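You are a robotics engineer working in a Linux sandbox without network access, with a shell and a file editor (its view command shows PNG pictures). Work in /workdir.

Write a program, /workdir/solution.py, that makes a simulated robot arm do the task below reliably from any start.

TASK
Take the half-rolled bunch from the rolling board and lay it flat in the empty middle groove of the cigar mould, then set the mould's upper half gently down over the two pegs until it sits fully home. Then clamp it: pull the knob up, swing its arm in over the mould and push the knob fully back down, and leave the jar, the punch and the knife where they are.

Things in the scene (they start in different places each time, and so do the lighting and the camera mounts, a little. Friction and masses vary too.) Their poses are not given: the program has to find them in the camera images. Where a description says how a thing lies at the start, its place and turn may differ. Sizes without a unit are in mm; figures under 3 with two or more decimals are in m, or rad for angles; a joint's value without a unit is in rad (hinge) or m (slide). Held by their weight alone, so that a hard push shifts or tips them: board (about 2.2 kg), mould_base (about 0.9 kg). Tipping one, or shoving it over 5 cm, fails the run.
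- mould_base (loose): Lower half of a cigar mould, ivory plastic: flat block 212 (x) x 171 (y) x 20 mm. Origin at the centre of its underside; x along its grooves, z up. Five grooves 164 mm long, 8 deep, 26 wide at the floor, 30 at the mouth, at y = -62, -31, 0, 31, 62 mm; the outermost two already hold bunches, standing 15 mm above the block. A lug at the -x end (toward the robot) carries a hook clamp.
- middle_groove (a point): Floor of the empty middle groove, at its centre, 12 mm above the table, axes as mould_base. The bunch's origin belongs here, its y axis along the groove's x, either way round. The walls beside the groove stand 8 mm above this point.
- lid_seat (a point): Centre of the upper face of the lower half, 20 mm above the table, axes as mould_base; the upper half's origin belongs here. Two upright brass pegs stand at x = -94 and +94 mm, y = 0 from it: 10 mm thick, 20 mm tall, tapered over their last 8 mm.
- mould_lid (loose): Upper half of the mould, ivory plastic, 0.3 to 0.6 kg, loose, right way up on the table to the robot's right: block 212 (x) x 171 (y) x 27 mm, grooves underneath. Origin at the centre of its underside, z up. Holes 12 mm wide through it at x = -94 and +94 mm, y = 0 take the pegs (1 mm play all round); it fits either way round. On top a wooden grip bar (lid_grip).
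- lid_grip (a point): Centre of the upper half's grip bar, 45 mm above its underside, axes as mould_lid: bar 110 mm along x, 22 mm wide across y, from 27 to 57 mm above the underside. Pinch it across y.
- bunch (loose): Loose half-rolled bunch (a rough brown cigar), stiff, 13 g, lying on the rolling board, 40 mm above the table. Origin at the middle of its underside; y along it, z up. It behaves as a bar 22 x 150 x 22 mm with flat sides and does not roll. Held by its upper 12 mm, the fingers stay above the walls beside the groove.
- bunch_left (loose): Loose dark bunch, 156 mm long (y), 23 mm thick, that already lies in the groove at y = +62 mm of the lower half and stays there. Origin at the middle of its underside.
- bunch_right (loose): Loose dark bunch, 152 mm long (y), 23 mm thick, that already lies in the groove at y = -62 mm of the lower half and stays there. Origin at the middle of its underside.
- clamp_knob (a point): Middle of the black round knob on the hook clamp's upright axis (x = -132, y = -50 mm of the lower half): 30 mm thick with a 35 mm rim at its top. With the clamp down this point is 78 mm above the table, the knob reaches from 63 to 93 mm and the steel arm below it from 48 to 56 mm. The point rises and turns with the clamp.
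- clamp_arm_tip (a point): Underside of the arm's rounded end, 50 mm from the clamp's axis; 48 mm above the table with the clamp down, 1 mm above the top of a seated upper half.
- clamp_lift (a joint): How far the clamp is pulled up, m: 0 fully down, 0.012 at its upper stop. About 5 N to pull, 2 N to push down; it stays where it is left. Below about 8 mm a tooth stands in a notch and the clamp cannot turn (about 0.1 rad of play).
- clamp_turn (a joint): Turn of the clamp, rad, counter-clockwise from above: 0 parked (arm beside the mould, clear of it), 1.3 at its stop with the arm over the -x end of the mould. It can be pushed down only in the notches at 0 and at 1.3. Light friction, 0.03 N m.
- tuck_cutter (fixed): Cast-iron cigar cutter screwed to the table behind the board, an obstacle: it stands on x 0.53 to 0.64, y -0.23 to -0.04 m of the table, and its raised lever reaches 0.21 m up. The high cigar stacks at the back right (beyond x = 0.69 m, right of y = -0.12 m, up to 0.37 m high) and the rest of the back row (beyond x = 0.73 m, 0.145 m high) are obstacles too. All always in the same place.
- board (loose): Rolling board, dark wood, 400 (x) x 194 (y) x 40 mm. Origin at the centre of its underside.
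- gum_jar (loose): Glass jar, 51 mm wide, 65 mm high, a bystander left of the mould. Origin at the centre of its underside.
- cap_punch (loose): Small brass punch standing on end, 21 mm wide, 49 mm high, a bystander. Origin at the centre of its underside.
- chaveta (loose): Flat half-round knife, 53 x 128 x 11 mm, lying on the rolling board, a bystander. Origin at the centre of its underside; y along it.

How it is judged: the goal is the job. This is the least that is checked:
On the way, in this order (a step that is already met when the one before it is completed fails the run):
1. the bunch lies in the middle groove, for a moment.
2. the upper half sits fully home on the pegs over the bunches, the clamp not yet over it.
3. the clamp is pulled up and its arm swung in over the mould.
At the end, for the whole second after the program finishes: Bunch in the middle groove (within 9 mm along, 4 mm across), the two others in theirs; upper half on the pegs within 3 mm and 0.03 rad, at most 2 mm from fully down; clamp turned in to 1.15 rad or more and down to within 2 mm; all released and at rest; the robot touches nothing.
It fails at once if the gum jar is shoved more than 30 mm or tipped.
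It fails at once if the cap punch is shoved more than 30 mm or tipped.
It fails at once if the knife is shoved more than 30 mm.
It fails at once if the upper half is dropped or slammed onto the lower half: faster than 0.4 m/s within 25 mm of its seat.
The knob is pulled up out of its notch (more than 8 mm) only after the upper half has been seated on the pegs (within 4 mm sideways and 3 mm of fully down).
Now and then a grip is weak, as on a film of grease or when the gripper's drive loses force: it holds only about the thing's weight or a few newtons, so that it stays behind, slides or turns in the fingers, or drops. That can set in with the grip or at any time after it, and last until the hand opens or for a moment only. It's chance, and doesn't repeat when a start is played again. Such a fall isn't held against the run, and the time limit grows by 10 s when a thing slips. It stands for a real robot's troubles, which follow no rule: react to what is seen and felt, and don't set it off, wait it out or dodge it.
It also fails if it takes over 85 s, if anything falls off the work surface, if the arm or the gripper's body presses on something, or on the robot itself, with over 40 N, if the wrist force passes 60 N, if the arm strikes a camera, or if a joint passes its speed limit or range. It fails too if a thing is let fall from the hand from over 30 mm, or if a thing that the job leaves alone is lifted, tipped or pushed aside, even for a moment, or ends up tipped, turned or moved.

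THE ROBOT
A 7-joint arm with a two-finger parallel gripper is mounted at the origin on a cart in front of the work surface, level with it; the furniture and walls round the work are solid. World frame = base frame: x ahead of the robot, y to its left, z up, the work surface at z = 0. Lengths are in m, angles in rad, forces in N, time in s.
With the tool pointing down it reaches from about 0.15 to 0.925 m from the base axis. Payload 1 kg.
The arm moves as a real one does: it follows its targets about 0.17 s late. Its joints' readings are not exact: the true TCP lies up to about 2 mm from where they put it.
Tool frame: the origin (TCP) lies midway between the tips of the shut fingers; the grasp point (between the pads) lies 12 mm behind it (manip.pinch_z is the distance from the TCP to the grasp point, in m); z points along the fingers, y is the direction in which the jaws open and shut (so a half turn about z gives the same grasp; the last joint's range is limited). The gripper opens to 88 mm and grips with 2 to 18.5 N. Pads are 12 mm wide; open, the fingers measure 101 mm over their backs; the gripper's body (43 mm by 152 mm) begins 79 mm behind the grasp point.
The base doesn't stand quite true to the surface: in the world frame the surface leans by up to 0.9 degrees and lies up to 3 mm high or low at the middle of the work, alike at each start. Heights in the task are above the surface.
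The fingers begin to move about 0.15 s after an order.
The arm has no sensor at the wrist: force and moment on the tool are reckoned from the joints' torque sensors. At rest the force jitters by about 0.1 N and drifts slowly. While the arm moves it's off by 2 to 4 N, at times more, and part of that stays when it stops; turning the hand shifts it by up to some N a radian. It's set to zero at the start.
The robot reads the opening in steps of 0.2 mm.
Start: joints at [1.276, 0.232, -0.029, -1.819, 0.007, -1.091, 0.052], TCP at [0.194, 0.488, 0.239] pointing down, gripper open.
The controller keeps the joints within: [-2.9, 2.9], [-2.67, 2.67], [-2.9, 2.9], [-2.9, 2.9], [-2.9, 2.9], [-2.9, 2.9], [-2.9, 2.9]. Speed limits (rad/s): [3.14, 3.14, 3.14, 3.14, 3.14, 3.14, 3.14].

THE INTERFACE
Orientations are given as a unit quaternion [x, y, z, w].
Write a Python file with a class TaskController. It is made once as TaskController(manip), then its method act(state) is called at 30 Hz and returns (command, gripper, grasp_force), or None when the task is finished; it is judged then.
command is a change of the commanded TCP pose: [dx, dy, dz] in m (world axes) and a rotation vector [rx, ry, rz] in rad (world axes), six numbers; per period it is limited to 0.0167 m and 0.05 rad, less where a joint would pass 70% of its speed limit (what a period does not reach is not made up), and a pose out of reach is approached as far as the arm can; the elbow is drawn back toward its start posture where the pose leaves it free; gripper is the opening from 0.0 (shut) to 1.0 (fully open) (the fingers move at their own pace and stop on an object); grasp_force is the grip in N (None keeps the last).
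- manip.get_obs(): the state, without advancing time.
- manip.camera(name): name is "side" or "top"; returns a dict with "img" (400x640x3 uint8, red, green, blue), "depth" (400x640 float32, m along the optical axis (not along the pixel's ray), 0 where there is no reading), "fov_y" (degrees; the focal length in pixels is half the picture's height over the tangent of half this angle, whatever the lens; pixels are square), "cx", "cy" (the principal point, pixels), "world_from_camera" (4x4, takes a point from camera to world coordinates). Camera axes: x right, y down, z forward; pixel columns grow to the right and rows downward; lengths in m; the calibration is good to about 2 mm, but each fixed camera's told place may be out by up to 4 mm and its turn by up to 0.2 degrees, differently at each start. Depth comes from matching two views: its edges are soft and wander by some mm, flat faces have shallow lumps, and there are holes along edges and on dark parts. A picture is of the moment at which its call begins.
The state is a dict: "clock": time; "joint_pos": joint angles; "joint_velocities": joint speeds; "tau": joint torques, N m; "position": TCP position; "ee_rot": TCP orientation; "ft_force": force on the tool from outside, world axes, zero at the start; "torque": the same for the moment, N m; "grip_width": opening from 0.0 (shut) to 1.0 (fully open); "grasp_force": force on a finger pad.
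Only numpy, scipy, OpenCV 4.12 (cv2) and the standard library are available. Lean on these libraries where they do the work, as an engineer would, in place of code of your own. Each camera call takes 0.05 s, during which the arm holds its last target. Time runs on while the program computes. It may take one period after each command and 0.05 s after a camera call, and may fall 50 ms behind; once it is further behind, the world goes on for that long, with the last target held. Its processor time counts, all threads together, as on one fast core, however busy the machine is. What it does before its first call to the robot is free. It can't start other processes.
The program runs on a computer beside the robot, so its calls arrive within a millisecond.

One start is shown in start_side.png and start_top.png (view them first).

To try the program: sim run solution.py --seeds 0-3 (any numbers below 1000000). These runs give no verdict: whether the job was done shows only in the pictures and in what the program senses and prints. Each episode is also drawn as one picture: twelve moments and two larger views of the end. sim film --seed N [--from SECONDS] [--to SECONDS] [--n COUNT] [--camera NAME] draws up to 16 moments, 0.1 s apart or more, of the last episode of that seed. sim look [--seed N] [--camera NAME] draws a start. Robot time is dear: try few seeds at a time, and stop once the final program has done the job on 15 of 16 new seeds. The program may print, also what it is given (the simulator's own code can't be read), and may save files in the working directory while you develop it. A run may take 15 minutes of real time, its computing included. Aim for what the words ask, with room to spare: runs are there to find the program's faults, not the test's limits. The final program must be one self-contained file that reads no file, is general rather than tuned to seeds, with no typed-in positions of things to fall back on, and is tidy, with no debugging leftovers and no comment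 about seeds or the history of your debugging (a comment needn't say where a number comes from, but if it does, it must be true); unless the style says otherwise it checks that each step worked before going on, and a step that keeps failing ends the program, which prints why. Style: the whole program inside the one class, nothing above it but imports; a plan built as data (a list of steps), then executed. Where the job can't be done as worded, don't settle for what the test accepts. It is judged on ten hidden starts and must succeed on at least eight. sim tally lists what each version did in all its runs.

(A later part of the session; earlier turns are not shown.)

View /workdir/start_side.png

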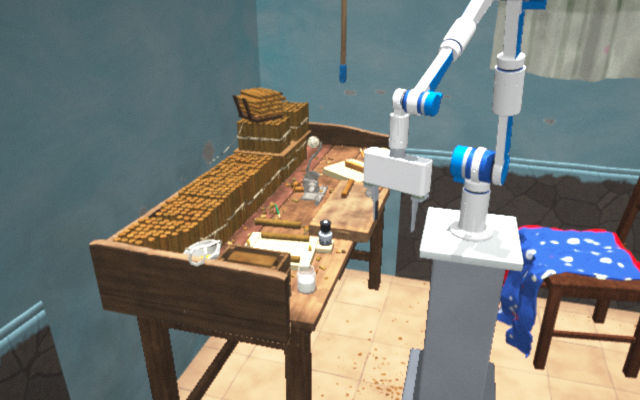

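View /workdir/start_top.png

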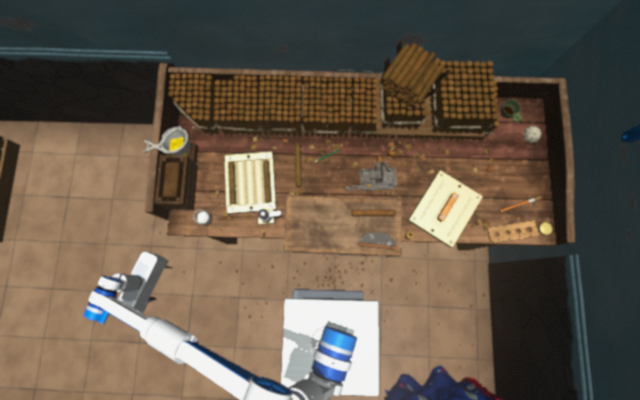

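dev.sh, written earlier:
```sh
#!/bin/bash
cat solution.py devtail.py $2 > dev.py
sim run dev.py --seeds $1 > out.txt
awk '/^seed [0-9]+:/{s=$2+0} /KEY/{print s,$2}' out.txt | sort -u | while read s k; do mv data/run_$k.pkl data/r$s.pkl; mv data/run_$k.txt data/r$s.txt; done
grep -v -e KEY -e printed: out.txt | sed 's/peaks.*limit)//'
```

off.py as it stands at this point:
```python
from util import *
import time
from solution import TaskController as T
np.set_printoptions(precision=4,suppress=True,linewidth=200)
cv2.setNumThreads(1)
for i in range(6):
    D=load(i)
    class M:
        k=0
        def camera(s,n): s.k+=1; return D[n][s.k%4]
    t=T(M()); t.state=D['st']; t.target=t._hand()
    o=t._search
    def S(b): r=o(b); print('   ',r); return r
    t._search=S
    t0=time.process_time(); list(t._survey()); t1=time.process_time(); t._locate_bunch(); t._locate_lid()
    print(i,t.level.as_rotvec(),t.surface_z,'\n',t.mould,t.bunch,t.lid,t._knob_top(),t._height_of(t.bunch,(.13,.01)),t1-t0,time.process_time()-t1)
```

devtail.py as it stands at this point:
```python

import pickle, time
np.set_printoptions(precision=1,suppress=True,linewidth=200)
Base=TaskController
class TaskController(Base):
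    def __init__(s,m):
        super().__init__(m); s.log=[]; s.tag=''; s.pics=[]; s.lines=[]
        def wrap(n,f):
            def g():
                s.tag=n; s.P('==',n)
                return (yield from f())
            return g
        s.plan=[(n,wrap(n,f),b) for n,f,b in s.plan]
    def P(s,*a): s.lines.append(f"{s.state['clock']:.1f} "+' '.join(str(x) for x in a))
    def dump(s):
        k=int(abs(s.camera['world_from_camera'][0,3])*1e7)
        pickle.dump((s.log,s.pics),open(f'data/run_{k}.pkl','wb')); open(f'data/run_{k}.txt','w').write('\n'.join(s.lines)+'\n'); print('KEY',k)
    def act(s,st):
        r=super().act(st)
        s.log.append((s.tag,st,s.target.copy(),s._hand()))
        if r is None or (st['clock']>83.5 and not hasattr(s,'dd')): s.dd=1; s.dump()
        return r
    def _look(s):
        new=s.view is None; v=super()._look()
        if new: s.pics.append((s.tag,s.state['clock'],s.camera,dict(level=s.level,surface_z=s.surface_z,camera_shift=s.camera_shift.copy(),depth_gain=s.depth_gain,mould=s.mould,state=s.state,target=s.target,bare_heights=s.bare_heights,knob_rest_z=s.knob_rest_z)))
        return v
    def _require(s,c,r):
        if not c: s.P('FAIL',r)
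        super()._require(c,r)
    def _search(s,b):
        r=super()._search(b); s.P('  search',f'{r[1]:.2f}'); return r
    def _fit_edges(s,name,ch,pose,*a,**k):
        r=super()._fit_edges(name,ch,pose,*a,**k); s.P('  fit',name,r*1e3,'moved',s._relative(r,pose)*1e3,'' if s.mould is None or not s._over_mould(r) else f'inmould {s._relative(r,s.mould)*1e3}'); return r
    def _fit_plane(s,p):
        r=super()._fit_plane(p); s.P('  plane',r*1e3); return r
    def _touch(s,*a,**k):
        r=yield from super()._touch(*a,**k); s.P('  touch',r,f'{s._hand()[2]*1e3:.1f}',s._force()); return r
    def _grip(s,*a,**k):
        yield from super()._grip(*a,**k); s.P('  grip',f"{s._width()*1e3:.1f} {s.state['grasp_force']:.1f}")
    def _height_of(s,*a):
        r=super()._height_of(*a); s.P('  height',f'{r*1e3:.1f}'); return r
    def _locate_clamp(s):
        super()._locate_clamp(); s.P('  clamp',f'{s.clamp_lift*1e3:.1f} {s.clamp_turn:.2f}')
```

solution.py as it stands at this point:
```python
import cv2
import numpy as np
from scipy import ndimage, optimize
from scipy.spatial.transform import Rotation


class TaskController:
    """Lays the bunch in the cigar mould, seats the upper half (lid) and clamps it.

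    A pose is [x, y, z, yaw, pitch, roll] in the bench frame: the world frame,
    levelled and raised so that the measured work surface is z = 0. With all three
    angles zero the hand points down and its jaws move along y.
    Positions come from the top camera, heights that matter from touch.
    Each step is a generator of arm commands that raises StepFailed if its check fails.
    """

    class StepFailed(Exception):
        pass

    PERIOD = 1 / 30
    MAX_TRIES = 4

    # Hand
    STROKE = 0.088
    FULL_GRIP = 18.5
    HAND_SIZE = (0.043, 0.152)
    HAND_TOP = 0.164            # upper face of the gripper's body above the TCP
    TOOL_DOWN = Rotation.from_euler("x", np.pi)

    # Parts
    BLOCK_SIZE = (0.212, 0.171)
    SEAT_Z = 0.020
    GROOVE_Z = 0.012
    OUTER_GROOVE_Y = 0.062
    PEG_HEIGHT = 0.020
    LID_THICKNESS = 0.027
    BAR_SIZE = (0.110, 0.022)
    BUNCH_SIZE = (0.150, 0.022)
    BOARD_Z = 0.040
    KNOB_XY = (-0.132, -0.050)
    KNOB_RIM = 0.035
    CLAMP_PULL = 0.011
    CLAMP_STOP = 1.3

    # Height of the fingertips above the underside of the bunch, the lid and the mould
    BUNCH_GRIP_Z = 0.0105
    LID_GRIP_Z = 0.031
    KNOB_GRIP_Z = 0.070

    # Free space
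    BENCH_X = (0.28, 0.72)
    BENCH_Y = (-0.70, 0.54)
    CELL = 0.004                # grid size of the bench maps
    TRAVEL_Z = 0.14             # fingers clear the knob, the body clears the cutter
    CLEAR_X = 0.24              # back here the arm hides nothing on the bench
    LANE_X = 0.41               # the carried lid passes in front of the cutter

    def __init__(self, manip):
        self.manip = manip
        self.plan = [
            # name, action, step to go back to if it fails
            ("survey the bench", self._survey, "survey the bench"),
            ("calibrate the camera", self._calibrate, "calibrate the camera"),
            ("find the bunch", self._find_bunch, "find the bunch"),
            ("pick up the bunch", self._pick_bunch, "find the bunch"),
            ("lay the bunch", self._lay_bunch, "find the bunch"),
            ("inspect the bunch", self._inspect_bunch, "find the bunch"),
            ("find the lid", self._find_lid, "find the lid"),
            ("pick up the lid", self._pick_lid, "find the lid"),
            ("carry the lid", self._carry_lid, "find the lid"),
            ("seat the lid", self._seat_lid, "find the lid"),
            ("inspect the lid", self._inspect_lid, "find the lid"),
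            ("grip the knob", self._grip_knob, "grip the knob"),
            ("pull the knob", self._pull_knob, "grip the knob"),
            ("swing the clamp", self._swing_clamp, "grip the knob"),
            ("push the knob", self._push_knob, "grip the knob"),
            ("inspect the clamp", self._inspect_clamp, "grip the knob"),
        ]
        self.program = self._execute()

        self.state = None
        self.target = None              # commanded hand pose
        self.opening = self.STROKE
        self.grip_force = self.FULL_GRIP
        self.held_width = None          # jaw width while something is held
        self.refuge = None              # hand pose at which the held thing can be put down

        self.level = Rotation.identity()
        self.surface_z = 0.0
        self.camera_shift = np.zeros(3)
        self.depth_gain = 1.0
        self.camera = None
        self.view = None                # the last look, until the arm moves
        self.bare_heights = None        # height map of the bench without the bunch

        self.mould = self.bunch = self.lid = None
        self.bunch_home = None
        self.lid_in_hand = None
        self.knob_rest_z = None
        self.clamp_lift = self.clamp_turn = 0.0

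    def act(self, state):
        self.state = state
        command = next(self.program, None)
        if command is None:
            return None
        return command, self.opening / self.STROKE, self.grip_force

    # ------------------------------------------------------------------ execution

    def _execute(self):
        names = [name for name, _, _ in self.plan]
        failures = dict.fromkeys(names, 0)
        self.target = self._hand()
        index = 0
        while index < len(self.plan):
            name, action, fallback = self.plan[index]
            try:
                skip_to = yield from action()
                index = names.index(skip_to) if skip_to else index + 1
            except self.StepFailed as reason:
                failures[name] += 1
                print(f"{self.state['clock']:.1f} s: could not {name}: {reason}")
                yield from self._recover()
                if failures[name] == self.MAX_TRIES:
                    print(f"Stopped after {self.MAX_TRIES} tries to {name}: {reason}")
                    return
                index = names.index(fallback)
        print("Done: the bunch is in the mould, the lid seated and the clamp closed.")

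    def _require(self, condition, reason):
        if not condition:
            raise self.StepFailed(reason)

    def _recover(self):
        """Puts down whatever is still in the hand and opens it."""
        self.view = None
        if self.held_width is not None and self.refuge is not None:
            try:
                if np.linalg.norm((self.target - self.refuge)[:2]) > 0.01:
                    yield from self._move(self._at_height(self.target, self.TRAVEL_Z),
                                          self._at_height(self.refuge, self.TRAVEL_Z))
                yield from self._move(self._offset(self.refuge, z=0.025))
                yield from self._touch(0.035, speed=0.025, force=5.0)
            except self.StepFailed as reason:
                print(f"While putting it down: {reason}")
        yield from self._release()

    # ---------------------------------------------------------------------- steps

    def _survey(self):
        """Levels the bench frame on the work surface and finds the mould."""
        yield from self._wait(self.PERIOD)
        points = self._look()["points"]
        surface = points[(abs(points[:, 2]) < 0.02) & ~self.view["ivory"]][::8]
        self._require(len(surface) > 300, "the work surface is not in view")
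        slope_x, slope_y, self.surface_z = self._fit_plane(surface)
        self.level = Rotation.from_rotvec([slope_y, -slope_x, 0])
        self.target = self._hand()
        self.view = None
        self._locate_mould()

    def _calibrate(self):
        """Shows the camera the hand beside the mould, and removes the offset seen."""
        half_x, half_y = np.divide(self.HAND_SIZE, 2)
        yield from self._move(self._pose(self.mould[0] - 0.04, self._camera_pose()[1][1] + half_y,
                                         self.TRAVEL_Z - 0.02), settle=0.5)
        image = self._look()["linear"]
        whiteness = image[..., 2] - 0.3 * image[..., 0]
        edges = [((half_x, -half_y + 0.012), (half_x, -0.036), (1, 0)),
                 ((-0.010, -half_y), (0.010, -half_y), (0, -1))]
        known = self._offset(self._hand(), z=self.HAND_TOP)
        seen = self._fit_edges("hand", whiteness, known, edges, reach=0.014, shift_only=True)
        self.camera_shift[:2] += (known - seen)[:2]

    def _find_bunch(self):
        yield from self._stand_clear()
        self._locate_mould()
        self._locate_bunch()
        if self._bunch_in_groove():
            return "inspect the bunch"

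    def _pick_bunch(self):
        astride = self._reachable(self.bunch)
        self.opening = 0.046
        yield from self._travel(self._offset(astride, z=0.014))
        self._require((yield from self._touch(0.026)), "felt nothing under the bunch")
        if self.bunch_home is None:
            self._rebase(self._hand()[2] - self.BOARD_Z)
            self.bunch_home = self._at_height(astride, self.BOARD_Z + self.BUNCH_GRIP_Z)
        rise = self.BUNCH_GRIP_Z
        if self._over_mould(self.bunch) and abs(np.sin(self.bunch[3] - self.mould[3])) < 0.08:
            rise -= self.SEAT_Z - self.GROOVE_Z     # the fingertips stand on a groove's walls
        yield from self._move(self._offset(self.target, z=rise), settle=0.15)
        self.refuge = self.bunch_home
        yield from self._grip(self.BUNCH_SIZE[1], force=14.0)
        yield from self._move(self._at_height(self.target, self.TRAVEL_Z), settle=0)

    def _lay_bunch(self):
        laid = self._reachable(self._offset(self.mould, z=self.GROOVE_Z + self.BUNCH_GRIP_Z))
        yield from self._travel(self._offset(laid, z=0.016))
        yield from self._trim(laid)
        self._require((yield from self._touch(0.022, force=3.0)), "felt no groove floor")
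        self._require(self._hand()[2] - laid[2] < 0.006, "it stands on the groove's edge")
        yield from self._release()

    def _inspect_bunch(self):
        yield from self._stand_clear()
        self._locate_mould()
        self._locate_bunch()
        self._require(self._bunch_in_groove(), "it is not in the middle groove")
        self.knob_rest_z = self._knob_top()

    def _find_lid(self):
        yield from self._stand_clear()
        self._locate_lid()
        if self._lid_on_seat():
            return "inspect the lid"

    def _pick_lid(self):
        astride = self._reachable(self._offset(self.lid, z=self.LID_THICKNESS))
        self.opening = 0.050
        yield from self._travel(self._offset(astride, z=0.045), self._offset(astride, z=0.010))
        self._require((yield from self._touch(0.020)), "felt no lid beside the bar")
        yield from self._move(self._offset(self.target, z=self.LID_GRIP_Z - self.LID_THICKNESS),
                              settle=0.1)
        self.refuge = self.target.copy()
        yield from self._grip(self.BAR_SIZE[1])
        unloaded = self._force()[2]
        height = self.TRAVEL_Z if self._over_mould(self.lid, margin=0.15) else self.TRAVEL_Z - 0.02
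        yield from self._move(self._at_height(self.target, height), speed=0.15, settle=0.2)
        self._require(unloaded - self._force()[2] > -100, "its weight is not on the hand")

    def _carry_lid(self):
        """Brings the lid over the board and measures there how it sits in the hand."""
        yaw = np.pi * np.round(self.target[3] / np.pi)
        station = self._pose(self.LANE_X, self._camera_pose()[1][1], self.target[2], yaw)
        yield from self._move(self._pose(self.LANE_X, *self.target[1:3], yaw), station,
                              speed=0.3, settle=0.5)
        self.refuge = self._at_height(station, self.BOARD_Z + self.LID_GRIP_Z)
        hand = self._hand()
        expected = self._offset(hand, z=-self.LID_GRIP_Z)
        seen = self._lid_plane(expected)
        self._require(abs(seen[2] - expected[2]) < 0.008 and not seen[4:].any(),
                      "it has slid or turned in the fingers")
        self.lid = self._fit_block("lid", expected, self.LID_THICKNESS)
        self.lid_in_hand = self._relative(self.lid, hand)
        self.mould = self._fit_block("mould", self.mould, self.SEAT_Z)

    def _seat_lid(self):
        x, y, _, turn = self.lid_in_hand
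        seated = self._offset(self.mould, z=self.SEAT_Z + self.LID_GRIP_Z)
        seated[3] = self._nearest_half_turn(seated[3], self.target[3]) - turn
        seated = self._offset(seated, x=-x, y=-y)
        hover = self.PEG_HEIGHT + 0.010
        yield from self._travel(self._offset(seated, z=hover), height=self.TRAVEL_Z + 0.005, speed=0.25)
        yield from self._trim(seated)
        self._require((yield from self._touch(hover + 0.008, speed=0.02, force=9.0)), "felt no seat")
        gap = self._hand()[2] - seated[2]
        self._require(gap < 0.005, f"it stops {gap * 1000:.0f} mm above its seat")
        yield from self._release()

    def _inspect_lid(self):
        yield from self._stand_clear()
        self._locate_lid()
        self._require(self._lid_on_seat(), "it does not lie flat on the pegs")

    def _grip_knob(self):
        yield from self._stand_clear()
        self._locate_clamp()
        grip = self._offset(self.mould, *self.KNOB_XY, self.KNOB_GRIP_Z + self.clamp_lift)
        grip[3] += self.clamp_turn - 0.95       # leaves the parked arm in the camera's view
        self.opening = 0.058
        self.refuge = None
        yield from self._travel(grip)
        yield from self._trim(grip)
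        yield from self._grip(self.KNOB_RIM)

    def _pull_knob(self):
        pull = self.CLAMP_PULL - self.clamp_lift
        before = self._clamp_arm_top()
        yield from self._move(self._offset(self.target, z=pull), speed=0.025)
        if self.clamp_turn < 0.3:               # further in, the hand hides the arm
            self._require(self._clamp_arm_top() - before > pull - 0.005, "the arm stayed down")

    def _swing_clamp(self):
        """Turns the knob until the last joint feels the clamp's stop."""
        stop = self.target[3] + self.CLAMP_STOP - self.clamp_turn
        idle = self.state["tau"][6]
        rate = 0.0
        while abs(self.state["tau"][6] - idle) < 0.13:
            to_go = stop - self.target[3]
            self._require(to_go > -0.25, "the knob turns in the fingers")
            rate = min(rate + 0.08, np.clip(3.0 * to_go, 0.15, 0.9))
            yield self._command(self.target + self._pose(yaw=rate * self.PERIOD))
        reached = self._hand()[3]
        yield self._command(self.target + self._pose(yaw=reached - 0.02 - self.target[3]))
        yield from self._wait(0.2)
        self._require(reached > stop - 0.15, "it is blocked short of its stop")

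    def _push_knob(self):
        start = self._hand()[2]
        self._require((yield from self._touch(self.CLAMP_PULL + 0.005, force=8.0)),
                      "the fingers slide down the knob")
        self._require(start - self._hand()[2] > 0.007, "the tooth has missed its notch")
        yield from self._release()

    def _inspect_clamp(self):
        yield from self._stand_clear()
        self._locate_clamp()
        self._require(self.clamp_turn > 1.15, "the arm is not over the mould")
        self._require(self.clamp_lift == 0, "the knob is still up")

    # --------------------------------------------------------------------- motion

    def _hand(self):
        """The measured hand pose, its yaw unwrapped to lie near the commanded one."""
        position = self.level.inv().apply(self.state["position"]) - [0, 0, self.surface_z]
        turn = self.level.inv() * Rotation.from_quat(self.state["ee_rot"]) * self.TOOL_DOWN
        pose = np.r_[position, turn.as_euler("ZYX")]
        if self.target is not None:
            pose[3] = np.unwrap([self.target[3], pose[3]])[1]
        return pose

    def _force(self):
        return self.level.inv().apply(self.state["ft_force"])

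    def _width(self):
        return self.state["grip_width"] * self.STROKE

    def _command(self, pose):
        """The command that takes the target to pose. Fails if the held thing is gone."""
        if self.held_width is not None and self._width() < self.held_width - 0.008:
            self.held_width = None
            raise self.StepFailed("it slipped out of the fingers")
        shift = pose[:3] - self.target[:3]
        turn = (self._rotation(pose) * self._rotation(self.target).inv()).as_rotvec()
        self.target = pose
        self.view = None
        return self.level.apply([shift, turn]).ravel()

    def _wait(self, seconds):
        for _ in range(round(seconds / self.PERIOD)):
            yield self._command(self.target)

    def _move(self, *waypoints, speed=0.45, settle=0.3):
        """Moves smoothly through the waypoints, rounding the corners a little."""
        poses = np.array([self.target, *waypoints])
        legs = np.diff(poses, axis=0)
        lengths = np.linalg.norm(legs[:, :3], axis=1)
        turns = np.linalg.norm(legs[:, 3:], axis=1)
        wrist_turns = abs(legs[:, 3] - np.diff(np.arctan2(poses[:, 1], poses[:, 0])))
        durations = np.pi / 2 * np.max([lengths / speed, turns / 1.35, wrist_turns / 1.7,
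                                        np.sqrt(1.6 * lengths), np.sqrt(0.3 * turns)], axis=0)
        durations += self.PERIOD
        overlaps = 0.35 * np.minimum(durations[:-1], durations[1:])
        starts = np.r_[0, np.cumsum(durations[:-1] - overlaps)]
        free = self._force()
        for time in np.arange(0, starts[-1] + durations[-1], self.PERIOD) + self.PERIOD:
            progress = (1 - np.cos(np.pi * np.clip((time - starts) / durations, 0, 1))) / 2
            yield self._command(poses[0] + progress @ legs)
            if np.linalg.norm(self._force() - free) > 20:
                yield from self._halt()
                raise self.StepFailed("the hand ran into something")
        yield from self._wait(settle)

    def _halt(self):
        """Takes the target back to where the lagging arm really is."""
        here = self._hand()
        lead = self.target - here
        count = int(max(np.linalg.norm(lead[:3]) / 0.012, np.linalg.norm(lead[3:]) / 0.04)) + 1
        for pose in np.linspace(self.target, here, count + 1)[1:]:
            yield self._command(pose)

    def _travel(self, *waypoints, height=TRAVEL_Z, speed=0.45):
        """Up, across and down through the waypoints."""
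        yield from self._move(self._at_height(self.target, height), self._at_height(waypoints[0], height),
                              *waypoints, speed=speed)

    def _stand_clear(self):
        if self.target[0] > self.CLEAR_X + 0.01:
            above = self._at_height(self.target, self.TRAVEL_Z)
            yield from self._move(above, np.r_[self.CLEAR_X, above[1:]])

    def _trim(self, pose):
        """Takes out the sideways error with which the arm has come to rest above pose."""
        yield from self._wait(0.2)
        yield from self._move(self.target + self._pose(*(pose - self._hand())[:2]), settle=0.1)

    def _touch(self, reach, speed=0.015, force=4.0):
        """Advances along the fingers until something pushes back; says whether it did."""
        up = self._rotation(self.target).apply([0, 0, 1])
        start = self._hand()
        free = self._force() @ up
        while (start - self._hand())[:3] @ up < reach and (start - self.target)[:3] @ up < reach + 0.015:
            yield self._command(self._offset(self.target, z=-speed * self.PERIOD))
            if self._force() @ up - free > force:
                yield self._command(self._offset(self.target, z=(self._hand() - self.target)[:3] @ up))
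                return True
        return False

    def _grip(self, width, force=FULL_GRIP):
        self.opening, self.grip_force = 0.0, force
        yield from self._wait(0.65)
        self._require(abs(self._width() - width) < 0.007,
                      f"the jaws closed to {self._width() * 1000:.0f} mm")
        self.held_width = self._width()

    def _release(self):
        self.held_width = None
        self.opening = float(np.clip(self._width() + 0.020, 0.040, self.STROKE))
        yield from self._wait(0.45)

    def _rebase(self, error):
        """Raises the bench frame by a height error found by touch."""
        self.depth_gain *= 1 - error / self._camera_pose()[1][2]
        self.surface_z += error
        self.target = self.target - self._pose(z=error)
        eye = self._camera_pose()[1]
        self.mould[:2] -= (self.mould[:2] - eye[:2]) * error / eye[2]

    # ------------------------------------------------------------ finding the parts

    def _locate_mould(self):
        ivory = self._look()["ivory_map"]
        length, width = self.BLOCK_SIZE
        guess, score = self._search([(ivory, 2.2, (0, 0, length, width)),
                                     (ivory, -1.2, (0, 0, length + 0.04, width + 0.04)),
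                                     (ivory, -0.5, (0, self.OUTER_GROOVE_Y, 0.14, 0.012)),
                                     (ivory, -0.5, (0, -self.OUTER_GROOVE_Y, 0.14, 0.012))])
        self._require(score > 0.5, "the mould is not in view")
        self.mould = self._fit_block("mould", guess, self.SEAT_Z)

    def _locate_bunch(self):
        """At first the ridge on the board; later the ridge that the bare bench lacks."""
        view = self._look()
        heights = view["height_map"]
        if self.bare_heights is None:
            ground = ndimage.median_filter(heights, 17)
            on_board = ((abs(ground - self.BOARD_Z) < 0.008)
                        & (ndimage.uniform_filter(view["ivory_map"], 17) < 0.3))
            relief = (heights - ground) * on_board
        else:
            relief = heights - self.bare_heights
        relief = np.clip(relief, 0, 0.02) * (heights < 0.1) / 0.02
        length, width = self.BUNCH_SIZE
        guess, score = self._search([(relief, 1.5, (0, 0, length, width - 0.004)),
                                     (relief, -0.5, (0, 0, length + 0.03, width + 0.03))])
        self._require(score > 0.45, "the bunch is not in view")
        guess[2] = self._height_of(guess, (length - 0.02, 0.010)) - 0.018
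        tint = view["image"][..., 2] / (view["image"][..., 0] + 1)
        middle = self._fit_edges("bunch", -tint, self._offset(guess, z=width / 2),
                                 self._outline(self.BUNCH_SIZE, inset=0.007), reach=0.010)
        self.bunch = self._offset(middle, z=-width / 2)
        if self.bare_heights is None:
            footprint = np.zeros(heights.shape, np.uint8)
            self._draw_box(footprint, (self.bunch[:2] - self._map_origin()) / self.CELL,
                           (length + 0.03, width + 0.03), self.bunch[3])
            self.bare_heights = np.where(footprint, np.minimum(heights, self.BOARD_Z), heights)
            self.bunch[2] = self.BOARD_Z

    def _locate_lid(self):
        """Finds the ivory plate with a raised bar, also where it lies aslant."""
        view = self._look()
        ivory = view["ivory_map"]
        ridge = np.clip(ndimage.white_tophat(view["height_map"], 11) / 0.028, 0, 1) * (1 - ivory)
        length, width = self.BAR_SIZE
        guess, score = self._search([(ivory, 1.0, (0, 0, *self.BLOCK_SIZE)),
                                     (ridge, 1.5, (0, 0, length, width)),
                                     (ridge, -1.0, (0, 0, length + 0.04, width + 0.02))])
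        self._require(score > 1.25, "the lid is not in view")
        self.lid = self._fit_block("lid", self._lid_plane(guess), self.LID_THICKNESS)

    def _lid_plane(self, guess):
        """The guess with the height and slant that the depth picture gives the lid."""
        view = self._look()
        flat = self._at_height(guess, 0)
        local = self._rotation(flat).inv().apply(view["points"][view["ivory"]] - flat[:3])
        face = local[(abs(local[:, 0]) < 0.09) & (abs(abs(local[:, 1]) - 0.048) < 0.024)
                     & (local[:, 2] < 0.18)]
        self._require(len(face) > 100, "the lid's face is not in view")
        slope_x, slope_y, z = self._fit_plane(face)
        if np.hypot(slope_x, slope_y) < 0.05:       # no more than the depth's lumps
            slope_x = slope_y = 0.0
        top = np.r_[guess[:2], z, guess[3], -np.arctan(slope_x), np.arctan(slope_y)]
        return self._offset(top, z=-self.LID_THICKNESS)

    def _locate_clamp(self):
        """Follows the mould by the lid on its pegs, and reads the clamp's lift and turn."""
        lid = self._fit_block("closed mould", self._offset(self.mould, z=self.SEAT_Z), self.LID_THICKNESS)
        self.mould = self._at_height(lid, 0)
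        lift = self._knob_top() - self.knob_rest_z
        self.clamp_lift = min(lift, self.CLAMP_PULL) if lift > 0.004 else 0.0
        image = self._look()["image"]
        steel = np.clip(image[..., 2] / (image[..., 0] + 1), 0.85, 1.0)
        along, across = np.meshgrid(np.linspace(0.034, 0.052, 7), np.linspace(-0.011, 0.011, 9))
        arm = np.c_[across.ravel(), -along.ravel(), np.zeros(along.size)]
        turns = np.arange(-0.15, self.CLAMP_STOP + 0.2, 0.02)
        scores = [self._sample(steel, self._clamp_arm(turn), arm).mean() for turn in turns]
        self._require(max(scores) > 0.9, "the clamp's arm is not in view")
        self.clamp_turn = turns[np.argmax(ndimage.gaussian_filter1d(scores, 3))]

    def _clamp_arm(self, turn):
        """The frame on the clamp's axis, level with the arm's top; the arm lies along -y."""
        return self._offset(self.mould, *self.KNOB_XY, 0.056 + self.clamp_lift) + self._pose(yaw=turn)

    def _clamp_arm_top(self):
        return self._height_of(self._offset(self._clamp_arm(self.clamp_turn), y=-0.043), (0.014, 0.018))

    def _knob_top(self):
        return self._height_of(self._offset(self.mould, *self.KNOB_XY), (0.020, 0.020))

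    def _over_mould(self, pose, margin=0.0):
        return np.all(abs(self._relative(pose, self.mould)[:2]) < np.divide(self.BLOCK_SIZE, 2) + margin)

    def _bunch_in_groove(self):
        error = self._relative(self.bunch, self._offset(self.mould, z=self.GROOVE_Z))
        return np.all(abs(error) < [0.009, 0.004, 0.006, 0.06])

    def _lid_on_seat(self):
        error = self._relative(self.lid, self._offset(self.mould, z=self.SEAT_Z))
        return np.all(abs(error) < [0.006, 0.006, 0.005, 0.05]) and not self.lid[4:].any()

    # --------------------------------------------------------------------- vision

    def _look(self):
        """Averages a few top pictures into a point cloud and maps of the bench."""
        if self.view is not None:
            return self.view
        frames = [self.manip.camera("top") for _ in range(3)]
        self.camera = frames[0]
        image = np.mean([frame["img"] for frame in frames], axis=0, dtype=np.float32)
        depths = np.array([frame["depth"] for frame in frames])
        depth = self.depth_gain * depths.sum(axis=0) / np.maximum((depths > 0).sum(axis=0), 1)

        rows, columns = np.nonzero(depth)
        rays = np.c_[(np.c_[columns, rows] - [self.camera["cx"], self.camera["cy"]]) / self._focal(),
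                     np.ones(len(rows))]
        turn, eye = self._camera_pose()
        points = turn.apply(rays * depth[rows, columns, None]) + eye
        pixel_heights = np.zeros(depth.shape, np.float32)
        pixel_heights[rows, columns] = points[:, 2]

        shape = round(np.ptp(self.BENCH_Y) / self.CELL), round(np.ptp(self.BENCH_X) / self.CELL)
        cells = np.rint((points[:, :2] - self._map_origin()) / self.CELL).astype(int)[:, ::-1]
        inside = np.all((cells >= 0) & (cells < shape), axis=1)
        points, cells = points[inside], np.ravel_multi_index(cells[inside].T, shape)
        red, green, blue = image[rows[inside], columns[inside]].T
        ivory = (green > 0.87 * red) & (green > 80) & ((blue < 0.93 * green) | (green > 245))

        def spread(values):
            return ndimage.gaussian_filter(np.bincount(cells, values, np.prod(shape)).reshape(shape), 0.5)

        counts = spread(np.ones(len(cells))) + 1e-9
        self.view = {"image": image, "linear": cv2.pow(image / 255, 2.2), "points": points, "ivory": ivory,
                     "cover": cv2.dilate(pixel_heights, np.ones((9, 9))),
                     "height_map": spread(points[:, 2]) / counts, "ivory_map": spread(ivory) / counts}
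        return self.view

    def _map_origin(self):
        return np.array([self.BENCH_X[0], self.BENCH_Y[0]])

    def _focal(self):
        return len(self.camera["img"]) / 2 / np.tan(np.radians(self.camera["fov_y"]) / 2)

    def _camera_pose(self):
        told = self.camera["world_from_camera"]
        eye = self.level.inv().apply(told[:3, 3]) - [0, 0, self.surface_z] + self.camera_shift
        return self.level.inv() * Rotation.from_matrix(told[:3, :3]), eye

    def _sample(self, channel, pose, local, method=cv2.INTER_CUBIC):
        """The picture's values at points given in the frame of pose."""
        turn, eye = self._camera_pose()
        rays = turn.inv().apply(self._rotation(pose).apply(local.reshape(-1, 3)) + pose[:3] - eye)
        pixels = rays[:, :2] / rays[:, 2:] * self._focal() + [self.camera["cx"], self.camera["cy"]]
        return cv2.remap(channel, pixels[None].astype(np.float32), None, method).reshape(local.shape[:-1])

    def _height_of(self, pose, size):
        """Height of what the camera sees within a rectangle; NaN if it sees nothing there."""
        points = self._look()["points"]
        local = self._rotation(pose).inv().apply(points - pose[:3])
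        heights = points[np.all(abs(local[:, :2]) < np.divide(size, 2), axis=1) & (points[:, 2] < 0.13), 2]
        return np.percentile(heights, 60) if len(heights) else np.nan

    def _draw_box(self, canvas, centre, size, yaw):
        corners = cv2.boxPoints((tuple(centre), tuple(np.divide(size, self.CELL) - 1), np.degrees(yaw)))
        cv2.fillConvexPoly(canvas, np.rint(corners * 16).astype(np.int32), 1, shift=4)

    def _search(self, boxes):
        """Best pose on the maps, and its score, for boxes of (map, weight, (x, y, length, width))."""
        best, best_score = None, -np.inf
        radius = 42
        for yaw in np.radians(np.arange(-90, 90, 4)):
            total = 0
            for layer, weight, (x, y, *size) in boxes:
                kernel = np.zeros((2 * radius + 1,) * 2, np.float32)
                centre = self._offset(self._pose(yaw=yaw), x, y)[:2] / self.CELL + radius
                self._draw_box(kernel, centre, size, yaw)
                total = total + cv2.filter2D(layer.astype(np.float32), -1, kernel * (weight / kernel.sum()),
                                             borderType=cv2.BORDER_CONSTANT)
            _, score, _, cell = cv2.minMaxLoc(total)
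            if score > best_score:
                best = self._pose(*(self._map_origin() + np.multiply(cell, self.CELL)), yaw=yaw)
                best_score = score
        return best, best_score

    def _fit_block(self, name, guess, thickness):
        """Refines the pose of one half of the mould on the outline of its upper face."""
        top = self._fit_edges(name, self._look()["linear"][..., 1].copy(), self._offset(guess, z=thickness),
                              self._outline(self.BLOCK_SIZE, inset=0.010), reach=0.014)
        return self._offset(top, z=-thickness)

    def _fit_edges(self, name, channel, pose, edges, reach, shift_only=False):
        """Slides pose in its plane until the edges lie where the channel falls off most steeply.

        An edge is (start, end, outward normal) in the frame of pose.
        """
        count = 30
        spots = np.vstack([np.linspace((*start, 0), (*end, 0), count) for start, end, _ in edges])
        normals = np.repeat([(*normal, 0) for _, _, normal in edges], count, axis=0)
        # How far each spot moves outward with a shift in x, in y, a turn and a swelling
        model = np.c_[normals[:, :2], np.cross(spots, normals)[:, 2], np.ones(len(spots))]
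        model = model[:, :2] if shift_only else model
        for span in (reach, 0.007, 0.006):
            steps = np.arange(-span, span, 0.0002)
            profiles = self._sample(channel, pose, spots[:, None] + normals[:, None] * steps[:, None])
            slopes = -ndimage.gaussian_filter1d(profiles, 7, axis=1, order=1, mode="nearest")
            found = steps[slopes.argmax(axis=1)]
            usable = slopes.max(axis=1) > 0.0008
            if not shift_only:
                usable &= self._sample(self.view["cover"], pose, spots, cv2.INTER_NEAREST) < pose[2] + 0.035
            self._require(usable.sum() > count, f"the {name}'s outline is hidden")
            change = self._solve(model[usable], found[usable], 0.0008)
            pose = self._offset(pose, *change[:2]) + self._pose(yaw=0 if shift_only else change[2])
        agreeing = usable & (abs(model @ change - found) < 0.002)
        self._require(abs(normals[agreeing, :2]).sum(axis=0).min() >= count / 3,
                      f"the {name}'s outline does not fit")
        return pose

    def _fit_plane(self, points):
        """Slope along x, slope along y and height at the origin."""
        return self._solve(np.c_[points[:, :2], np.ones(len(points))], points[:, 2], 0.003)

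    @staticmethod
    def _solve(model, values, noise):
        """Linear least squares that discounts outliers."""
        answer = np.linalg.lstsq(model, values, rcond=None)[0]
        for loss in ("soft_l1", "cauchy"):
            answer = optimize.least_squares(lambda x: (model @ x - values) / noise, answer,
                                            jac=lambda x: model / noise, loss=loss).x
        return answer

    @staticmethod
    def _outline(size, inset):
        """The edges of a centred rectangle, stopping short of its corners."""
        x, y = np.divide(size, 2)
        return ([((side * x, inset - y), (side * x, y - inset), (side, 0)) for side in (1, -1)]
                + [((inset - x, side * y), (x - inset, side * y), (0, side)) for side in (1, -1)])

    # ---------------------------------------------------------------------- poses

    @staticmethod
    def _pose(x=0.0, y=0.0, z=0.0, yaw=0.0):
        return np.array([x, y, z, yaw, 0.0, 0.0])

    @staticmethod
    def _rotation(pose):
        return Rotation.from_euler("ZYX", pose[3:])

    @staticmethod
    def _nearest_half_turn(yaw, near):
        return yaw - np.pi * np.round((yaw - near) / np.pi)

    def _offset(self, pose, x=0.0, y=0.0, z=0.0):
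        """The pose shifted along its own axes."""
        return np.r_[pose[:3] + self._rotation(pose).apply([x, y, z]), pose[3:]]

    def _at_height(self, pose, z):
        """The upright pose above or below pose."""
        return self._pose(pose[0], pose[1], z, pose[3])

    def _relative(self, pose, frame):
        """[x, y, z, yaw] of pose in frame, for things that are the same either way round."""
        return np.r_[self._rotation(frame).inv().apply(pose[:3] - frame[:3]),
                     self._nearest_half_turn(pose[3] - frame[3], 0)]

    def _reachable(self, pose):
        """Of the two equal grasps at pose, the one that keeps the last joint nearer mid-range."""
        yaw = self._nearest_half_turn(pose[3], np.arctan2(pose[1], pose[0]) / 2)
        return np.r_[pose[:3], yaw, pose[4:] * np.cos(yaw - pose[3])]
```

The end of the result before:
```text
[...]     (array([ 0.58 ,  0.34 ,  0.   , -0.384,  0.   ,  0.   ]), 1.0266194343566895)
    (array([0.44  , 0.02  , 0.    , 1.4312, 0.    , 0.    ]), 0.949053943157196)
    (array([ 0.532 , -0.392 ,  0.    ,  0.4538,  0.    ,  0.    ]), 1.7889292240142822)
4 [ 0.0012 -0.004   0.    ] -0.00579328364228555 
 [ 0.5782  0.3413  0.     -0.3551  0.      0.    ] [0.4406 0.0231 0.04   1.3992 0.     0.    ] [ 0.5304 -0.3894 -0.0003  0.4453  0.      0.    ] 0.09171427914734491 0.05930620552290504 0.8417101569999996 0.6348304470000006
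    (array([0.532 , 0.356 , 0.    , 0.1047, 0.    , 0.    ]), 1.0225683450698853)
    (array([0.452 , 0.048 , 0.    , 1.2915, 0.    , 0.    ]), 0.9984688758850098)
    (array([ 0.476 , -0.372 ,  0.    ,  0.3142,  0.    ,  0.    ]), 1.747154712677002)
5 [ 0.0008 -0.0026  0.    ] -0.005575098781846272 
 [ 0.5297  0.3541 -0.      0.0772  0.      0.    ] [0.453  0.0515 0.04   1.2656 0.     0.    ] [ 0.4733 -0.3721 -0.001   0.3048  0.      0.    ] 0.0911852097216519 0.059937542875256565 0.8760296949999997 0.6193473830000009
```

```bash
cd /workdir; python3 - <<'E'
s=open('solution.py').read()
def rep(a,b):
    global s
    assert s.count(a)==1,a
    s=s.replace(a,b)
a=s.index("        ivory = self._look()[\"ivory_map\"]"); b=s.index("    def _locate_bunch")
s=s[:a]+'''        guess = self.mould
        if guess is None:
            length, width = self.BLOCK_SIZE
            guess, score = self._search((self._look()["ivory_map"],
                                         [(2.2, 0, length, width),
                                          (-1.2, 0, length + 0.04, width + 0.04),
                                          (-0.5, self.OUTER_GROOVE_Y, 0.14, 0.012),
                                          (-0.5, -self.OUTER_GROOVE_Y, 0.14, 0.012)]))
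            self._require(score > 0.5, "the mould is not in view")
        self.mould = self._fit_block("mould", guess, self.SEAT_Z)

'''+s[b:]
rep('''[(relief, 1.5, (0, 0, length, width - 0.004)),
                                     (relief, -0.5, (0, 0, length + 0.03, width + 0.03))])''','''(relief, [(1.5, 0, length, width - 0.004),
                                              (-0.5, 0, length + 0.03, width + 0.03)]))''')
rep('''[(ivory, 1.0, (0, 0, *self.BLOCK_SIZE)),
                                     (ridge, 1.5, (0, 0, length, width)),
                                     (ridge, -1.0, (0, 0, length + 0.04, width + 0.02))])''','''(ivory, [(1.0, 0, *self.BLOCK_SIZE)]),
                                    (ridge, [(1.5, 0, length, width),
                                             (-1.0, 0, length + 0.04, width + 0.02)]))''')
a=s.index("    def _search"); b=s.index("            _, score, _, cell")
s=s[:a]+'''    def _search(self, *layers):
        """The pose at which a template fits the maps best, and its score.

        A layer is a map and the boxes (weight, y, length, width) over which it is averaged.
        """
        best, best_score = None, -np.inf
        radius = 42
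        for yaw in np.radians(np.arange(-90, 90, 5)):
            total = 0
            for layer, boxes in layers:
                kernel = 0
                for weight, y, *size in boxes:
                    box = np.zeros((2 * radius + 1,) * 2, np.float32)
                    centre = radius + np.array([-np.sin(yaw), np.cos(yaw)]) * y / self.CELL
                    self._draw_box(box, centre, size, yaw)
                    kernel = kernel + box * (weight / box.sum())
                total = total + cv2.filter2D(layer.astype(np.float32), -1, kernel,
                                             borderType=cv2.BORDER_CONSTANT)
'''+s[b:]
rep("        self.manip = manip\n","        cv2.setNumThreads(1)\n        self.manip = manip\n")
open('solution.py','w').write(s)
E
python3 off.py | grep -v array | cut -c1-220 | tail -4; time ./dev.sh 0; cat data/r0.txt
```

```text
seed 0: stopped at 16.92 s: the program stopped with an error, or used up its computing time (16.92 s, 0.24 s of it while the program computed)
  : {'wrist_N': 14.91, 'joint_speed': 0.59}
    Traceback (most recent call last):
      File "/workdir/dev.py", line 718, in act
        r=super().act(st)
      File "/workdir/dev.py", line 105, in act
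        command = next(self.program, None)
      File "/workdir/dev.py", line 120, in _execute
        skip_to = yield from action()
                  ^^^^^^^^^^^^^^^^^^^
      File "/workdir/dev.py", line 710, in g
        return (yield from f())
                ^^^^^^^^^^^^^^
      File "/workdir/dev.py", line 217, in _find_lid
        self._locate_lid()
        ~~~~~~~~~~~~~~~~^^
      File "/workdir/dev.py", line 471, in _locate_lid
        guess, score = self._search((ivory, [(1.0, 0, *self.BLOCK_SIZE)]),
                       ~~~~~~~~~~~~^^^^^^^^^^^^^^^^^^^^^^^^^^^^^^^^^^^^^^^
    TypeError: TaskController._search() takes 2 positional arguments but 3 were given
seed 0 drawn, picture: /workdir/pics/film_8_0.png
1 run
Traceback (most recent call last):
  File "/workdir/off.py", line 15, in <module>
    t0=time.process_time(); list(t._survey()); t1=time.process_time(); t._locate_bunch(); t._locate_lid()
                                                                                          ~~~~~~~~~~~~~^^
  File "/workdir/solution.py", line 471, in _locate_lid
    guess, score = self._search((ivory, [(1.0, 0, *self.BLOCK_SIZE)]),
                   ~~~~~~~~~~~~^^^^^^^^^^^^^^^^^^^^^^^^^^^^^^^^^^^^^^^
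TypeError: S() takes 1 positional argument but 2 were given

real	0m26.057s
user	0m0.030s
sys	0m0.017s
cat: data/r0.txt: No such file or directory
```

```bash
cd /workdir; sed -i 's/def _search(s,b)/def _search(s,*b)/; s/super()._search(b)/super()._search(*b)/' devtail.py; sed -i 's/def S(b): r=o(b)/def S(*b): r=o(*b)/' off.py; python3 off.py | grep -v array | tail -2 && ./dev.sh 0; cat data/r0.txt
```

```text
5 [ 0.0008 -0.0026  0.    ] -0.005575098781846272 
 [0.5297 0.3541 0.     0.0771 0.     0.    ] [0.4531 0.0514 0.04   1.2654 0.     0.    ] [ 0.4733 -0.3721 -0.001   0.305   0.      0.    ] 0.0911852097216519 0.05993729723839869 0.5112160819999998 0.39394806900000034
seed 0: ran (75.08 s, 0.76 s of it while the program computed)
  : {'wrist_N': 14.91, 'joint_speed': 0.61}
    40.0 s: could not swing the clamp: it is blocked short of its stop
    45.7 s: could not swing the clamp: it is blocked short of its stop
    51.4 s: could not swing the clamp: it is blocked short of its stop
    56.6 s: could not pull the knob: the arm stayed down
    62.0 s: could not pull the knob: the arm stayed down
    67.4 s: could not pull the knob: the arm stayed down
    73.2 s: could not swing the clamp: it is blocked short of its stop
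    Stopped after 4 tries to swing the clamp: it is blocked short of its stop
seed 0 drawn, picture: /workdir/pics/film_9_0.png
1 run
0.0 == survey the bench
0.0   plane [ 8.4  0.6 -6.9]
0.0   search 1.01
0.0   fit mould [ 565.   331.9   20.  -393.7    0.     0. ] moved [ 1.   0.3  0.  42.6] 
0.0 == calibrate the camera
2.7   fit hand [531.7 139.2 284.9   0.8  -2.5   0. ] moved [ 6.2 -1.3 -0.   0. ] 
2.7 == find the bunch
4.4   fit mould [ 558.9  333.1   20.  -393.3    0.     0. ] moved [-6.1 -1.2  0.   0.5] inmould [-6.1 -1.2 20.   0.5]
4.4   search 0.97
4.4   height 59.6
4.4   fit bunch [ 415.6  -71.4   52.6 1159.2    0.     0. ] moved [ 0.4  0.7  0.  24.7] 
4.4 == pick up the bunch
8.1   touch True 44.7 [-1.5  2.2 12.8]
9.2   grip 21.4 14.0
9.8 == lay the bunch
14.4   touch True 23.3 [ 0.9 -5.   6.5]
14.9 == inspect the bunch
16.8   fit mould [ 557.7  332.2   20.  -393.8    0.     0. ] moved [-0.  -0.   0.  -0.5] inmould [-0.  -0.  20.  -0.5]
16.8   search 0.99
16.8   height 31.2
16.8   fit bunch [ 557.2  334.3   24.2 -392.8    0.     0. ] moved [  0.3   2.6   0.  -43.7] inmould [-1.3  1.8 24.2  1. ]
16.8   height 92.5
16.8 == find the lid
16.8   search 1.77
16.8   plane [-2.  -7.6 26.8]
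16.8   fit lid [ 535.7 -434.3   26.8  656.5    0.     0. ] moved [ 0.7  1.6  0.  45.6] 
16.8 == pick up the lid
22.0   touch True 27.2 [0.4 1.5 5.8]
22.9   grip 21.9 18.5
24.1 == carry the lid
27.7   plane [ 10.   24.9 117.6]
27.7   fit lid [410.   67.2 116.7  -0.8  -1.7  -0.1] moved [-0.2  2.2 -0.  -0.4] 
27.7   fit mould [ 557.7  332.2   20.  -393.7    0.     0. ] moved [-0. -0.  0.  0.] inmould [-0. -0. 20.  0.]
27.7 == seat the lid
32.9   touch True 51.6 [ 0.3 -5.4  9.4]
33.4 == inspect the lid
35.2   search 1.76
35.2   plane [ 7.1  2.8 46.9]
35.2   fit lid [ 556.9  331.9   46.9 -393.9    0.     0. ] moved [  0.9   0.2   0.  -44.8] inmould [-0.6 -0.5 46.9 -0.2]
35.2 == grip the knob
35.2   fit closed mould [ 556.9  331.9   47.  -393.7    0.     0. ] moved [-0.6 -0.6  0.  -0. ] inmould [-0.6 -0.6 47.  -0. ]
35.2   height 91.3
35.2   clamp 0.0 0.13
38.3   grip 33.5 18.4
38.3 == pull the knob
38.3   height 51.5
39.5   height 61.2
39.5 == swing the clamp
40.0 FAIL it is blocked short of its stop
40.4 == grip the knob
42.0   fit closed mould [ 555.1  331.1   47.  -400.6    0.     0. ] moved [-1.4 -1.4  0.  -6.8] inmould [-1.4 -1.4 47.  -6.8]
42.0   height 104.0
42.0   clamp 11.0 0.11
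44.7   grip 33.5 18.4
44.7 == pull the knob
44.7   height 61.2
45.2   height 60.4
45.2 == swing the clamp
45.7 FAIL it is blocked short of its stop
46.1 == grip the knob
47.6   fit closed mould [ 552.4  330.6   47.  -402.3    0.     0. ] moved [-2.3 -1.5  0.  -1.7] inmould [-2.3 -1.5 47.  -1.7]
47.6   height 104.0
47.6   clamp 11.0 0.13
50.4   grip 33.5 18.4
50.4 == pull the knob
50.4   height 61.7
50.9   height 61.5
50.9 == swing the clamp
51.4 FAIL it is blocked short of its stop
51.8 == grip the knob
53.3   fit closed mould [ 549.7  330.2   47.  -403.4    0.     0. ] moved [-2.2 -1.5  0.  -1.2] inmould [-2.2 -1.5 47.  -1.2]
53.3   height 102.5
53.3   clamp 10.0 0.13
56.1   grip 33.4 18.4
56.1 == pull the knob
56.1   height 59.2
56.6   height 54.7
56.6 FAIL the arm stayed down
57.2 == grip the knob
58.7   fit closed mould [ 546.8  329.6   47.  -398.4    0.     0. ] moved [-2.5 -1.7  0.   5.1] inmould [-2.5 -1.7 47.   5.1]
58.7   height 102.6
58.7   clamp 10.1 0.13
61.5   grip 33.4 18.4
61.5 == pull the knob
61.5   height 62.1
62.0   height 56.1
62.0 FAIL the arm stayed down
62.7 == grip the knob
64.2   fit closed mould [ 543.8  329.    47.  -393.2    0.     0. ] moved [-2.5 -1.6  0.   5.2] inmould [-2.5 -1.6 47.   5.2]
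64.2   height 103.5
64.2   clamp 11.0 0.13
66.9   grip 33.5 18.4
66.9 == pull the knob
66.9   height 62.3
67.4   height 53.6
67.4 FAIL the arm stayed down
68.0 == grip the knob
69.5   fit closed mould [ 542.   328.7   47.  -388.6    0.     0. ] moved [-1.6 -1.   0.   4.6] inmould [-1.6 -1.  47.   4.6]
69.5   height 103.4
69.5   clamp 10.8 0.11
72.2   grip 33.5 18.4
72.2 == pull the knob
72.2   height 60.5
72.7   height 63.9
72.7 == swing the clamp
73.2 FAIL it is blocked short of its stop
```

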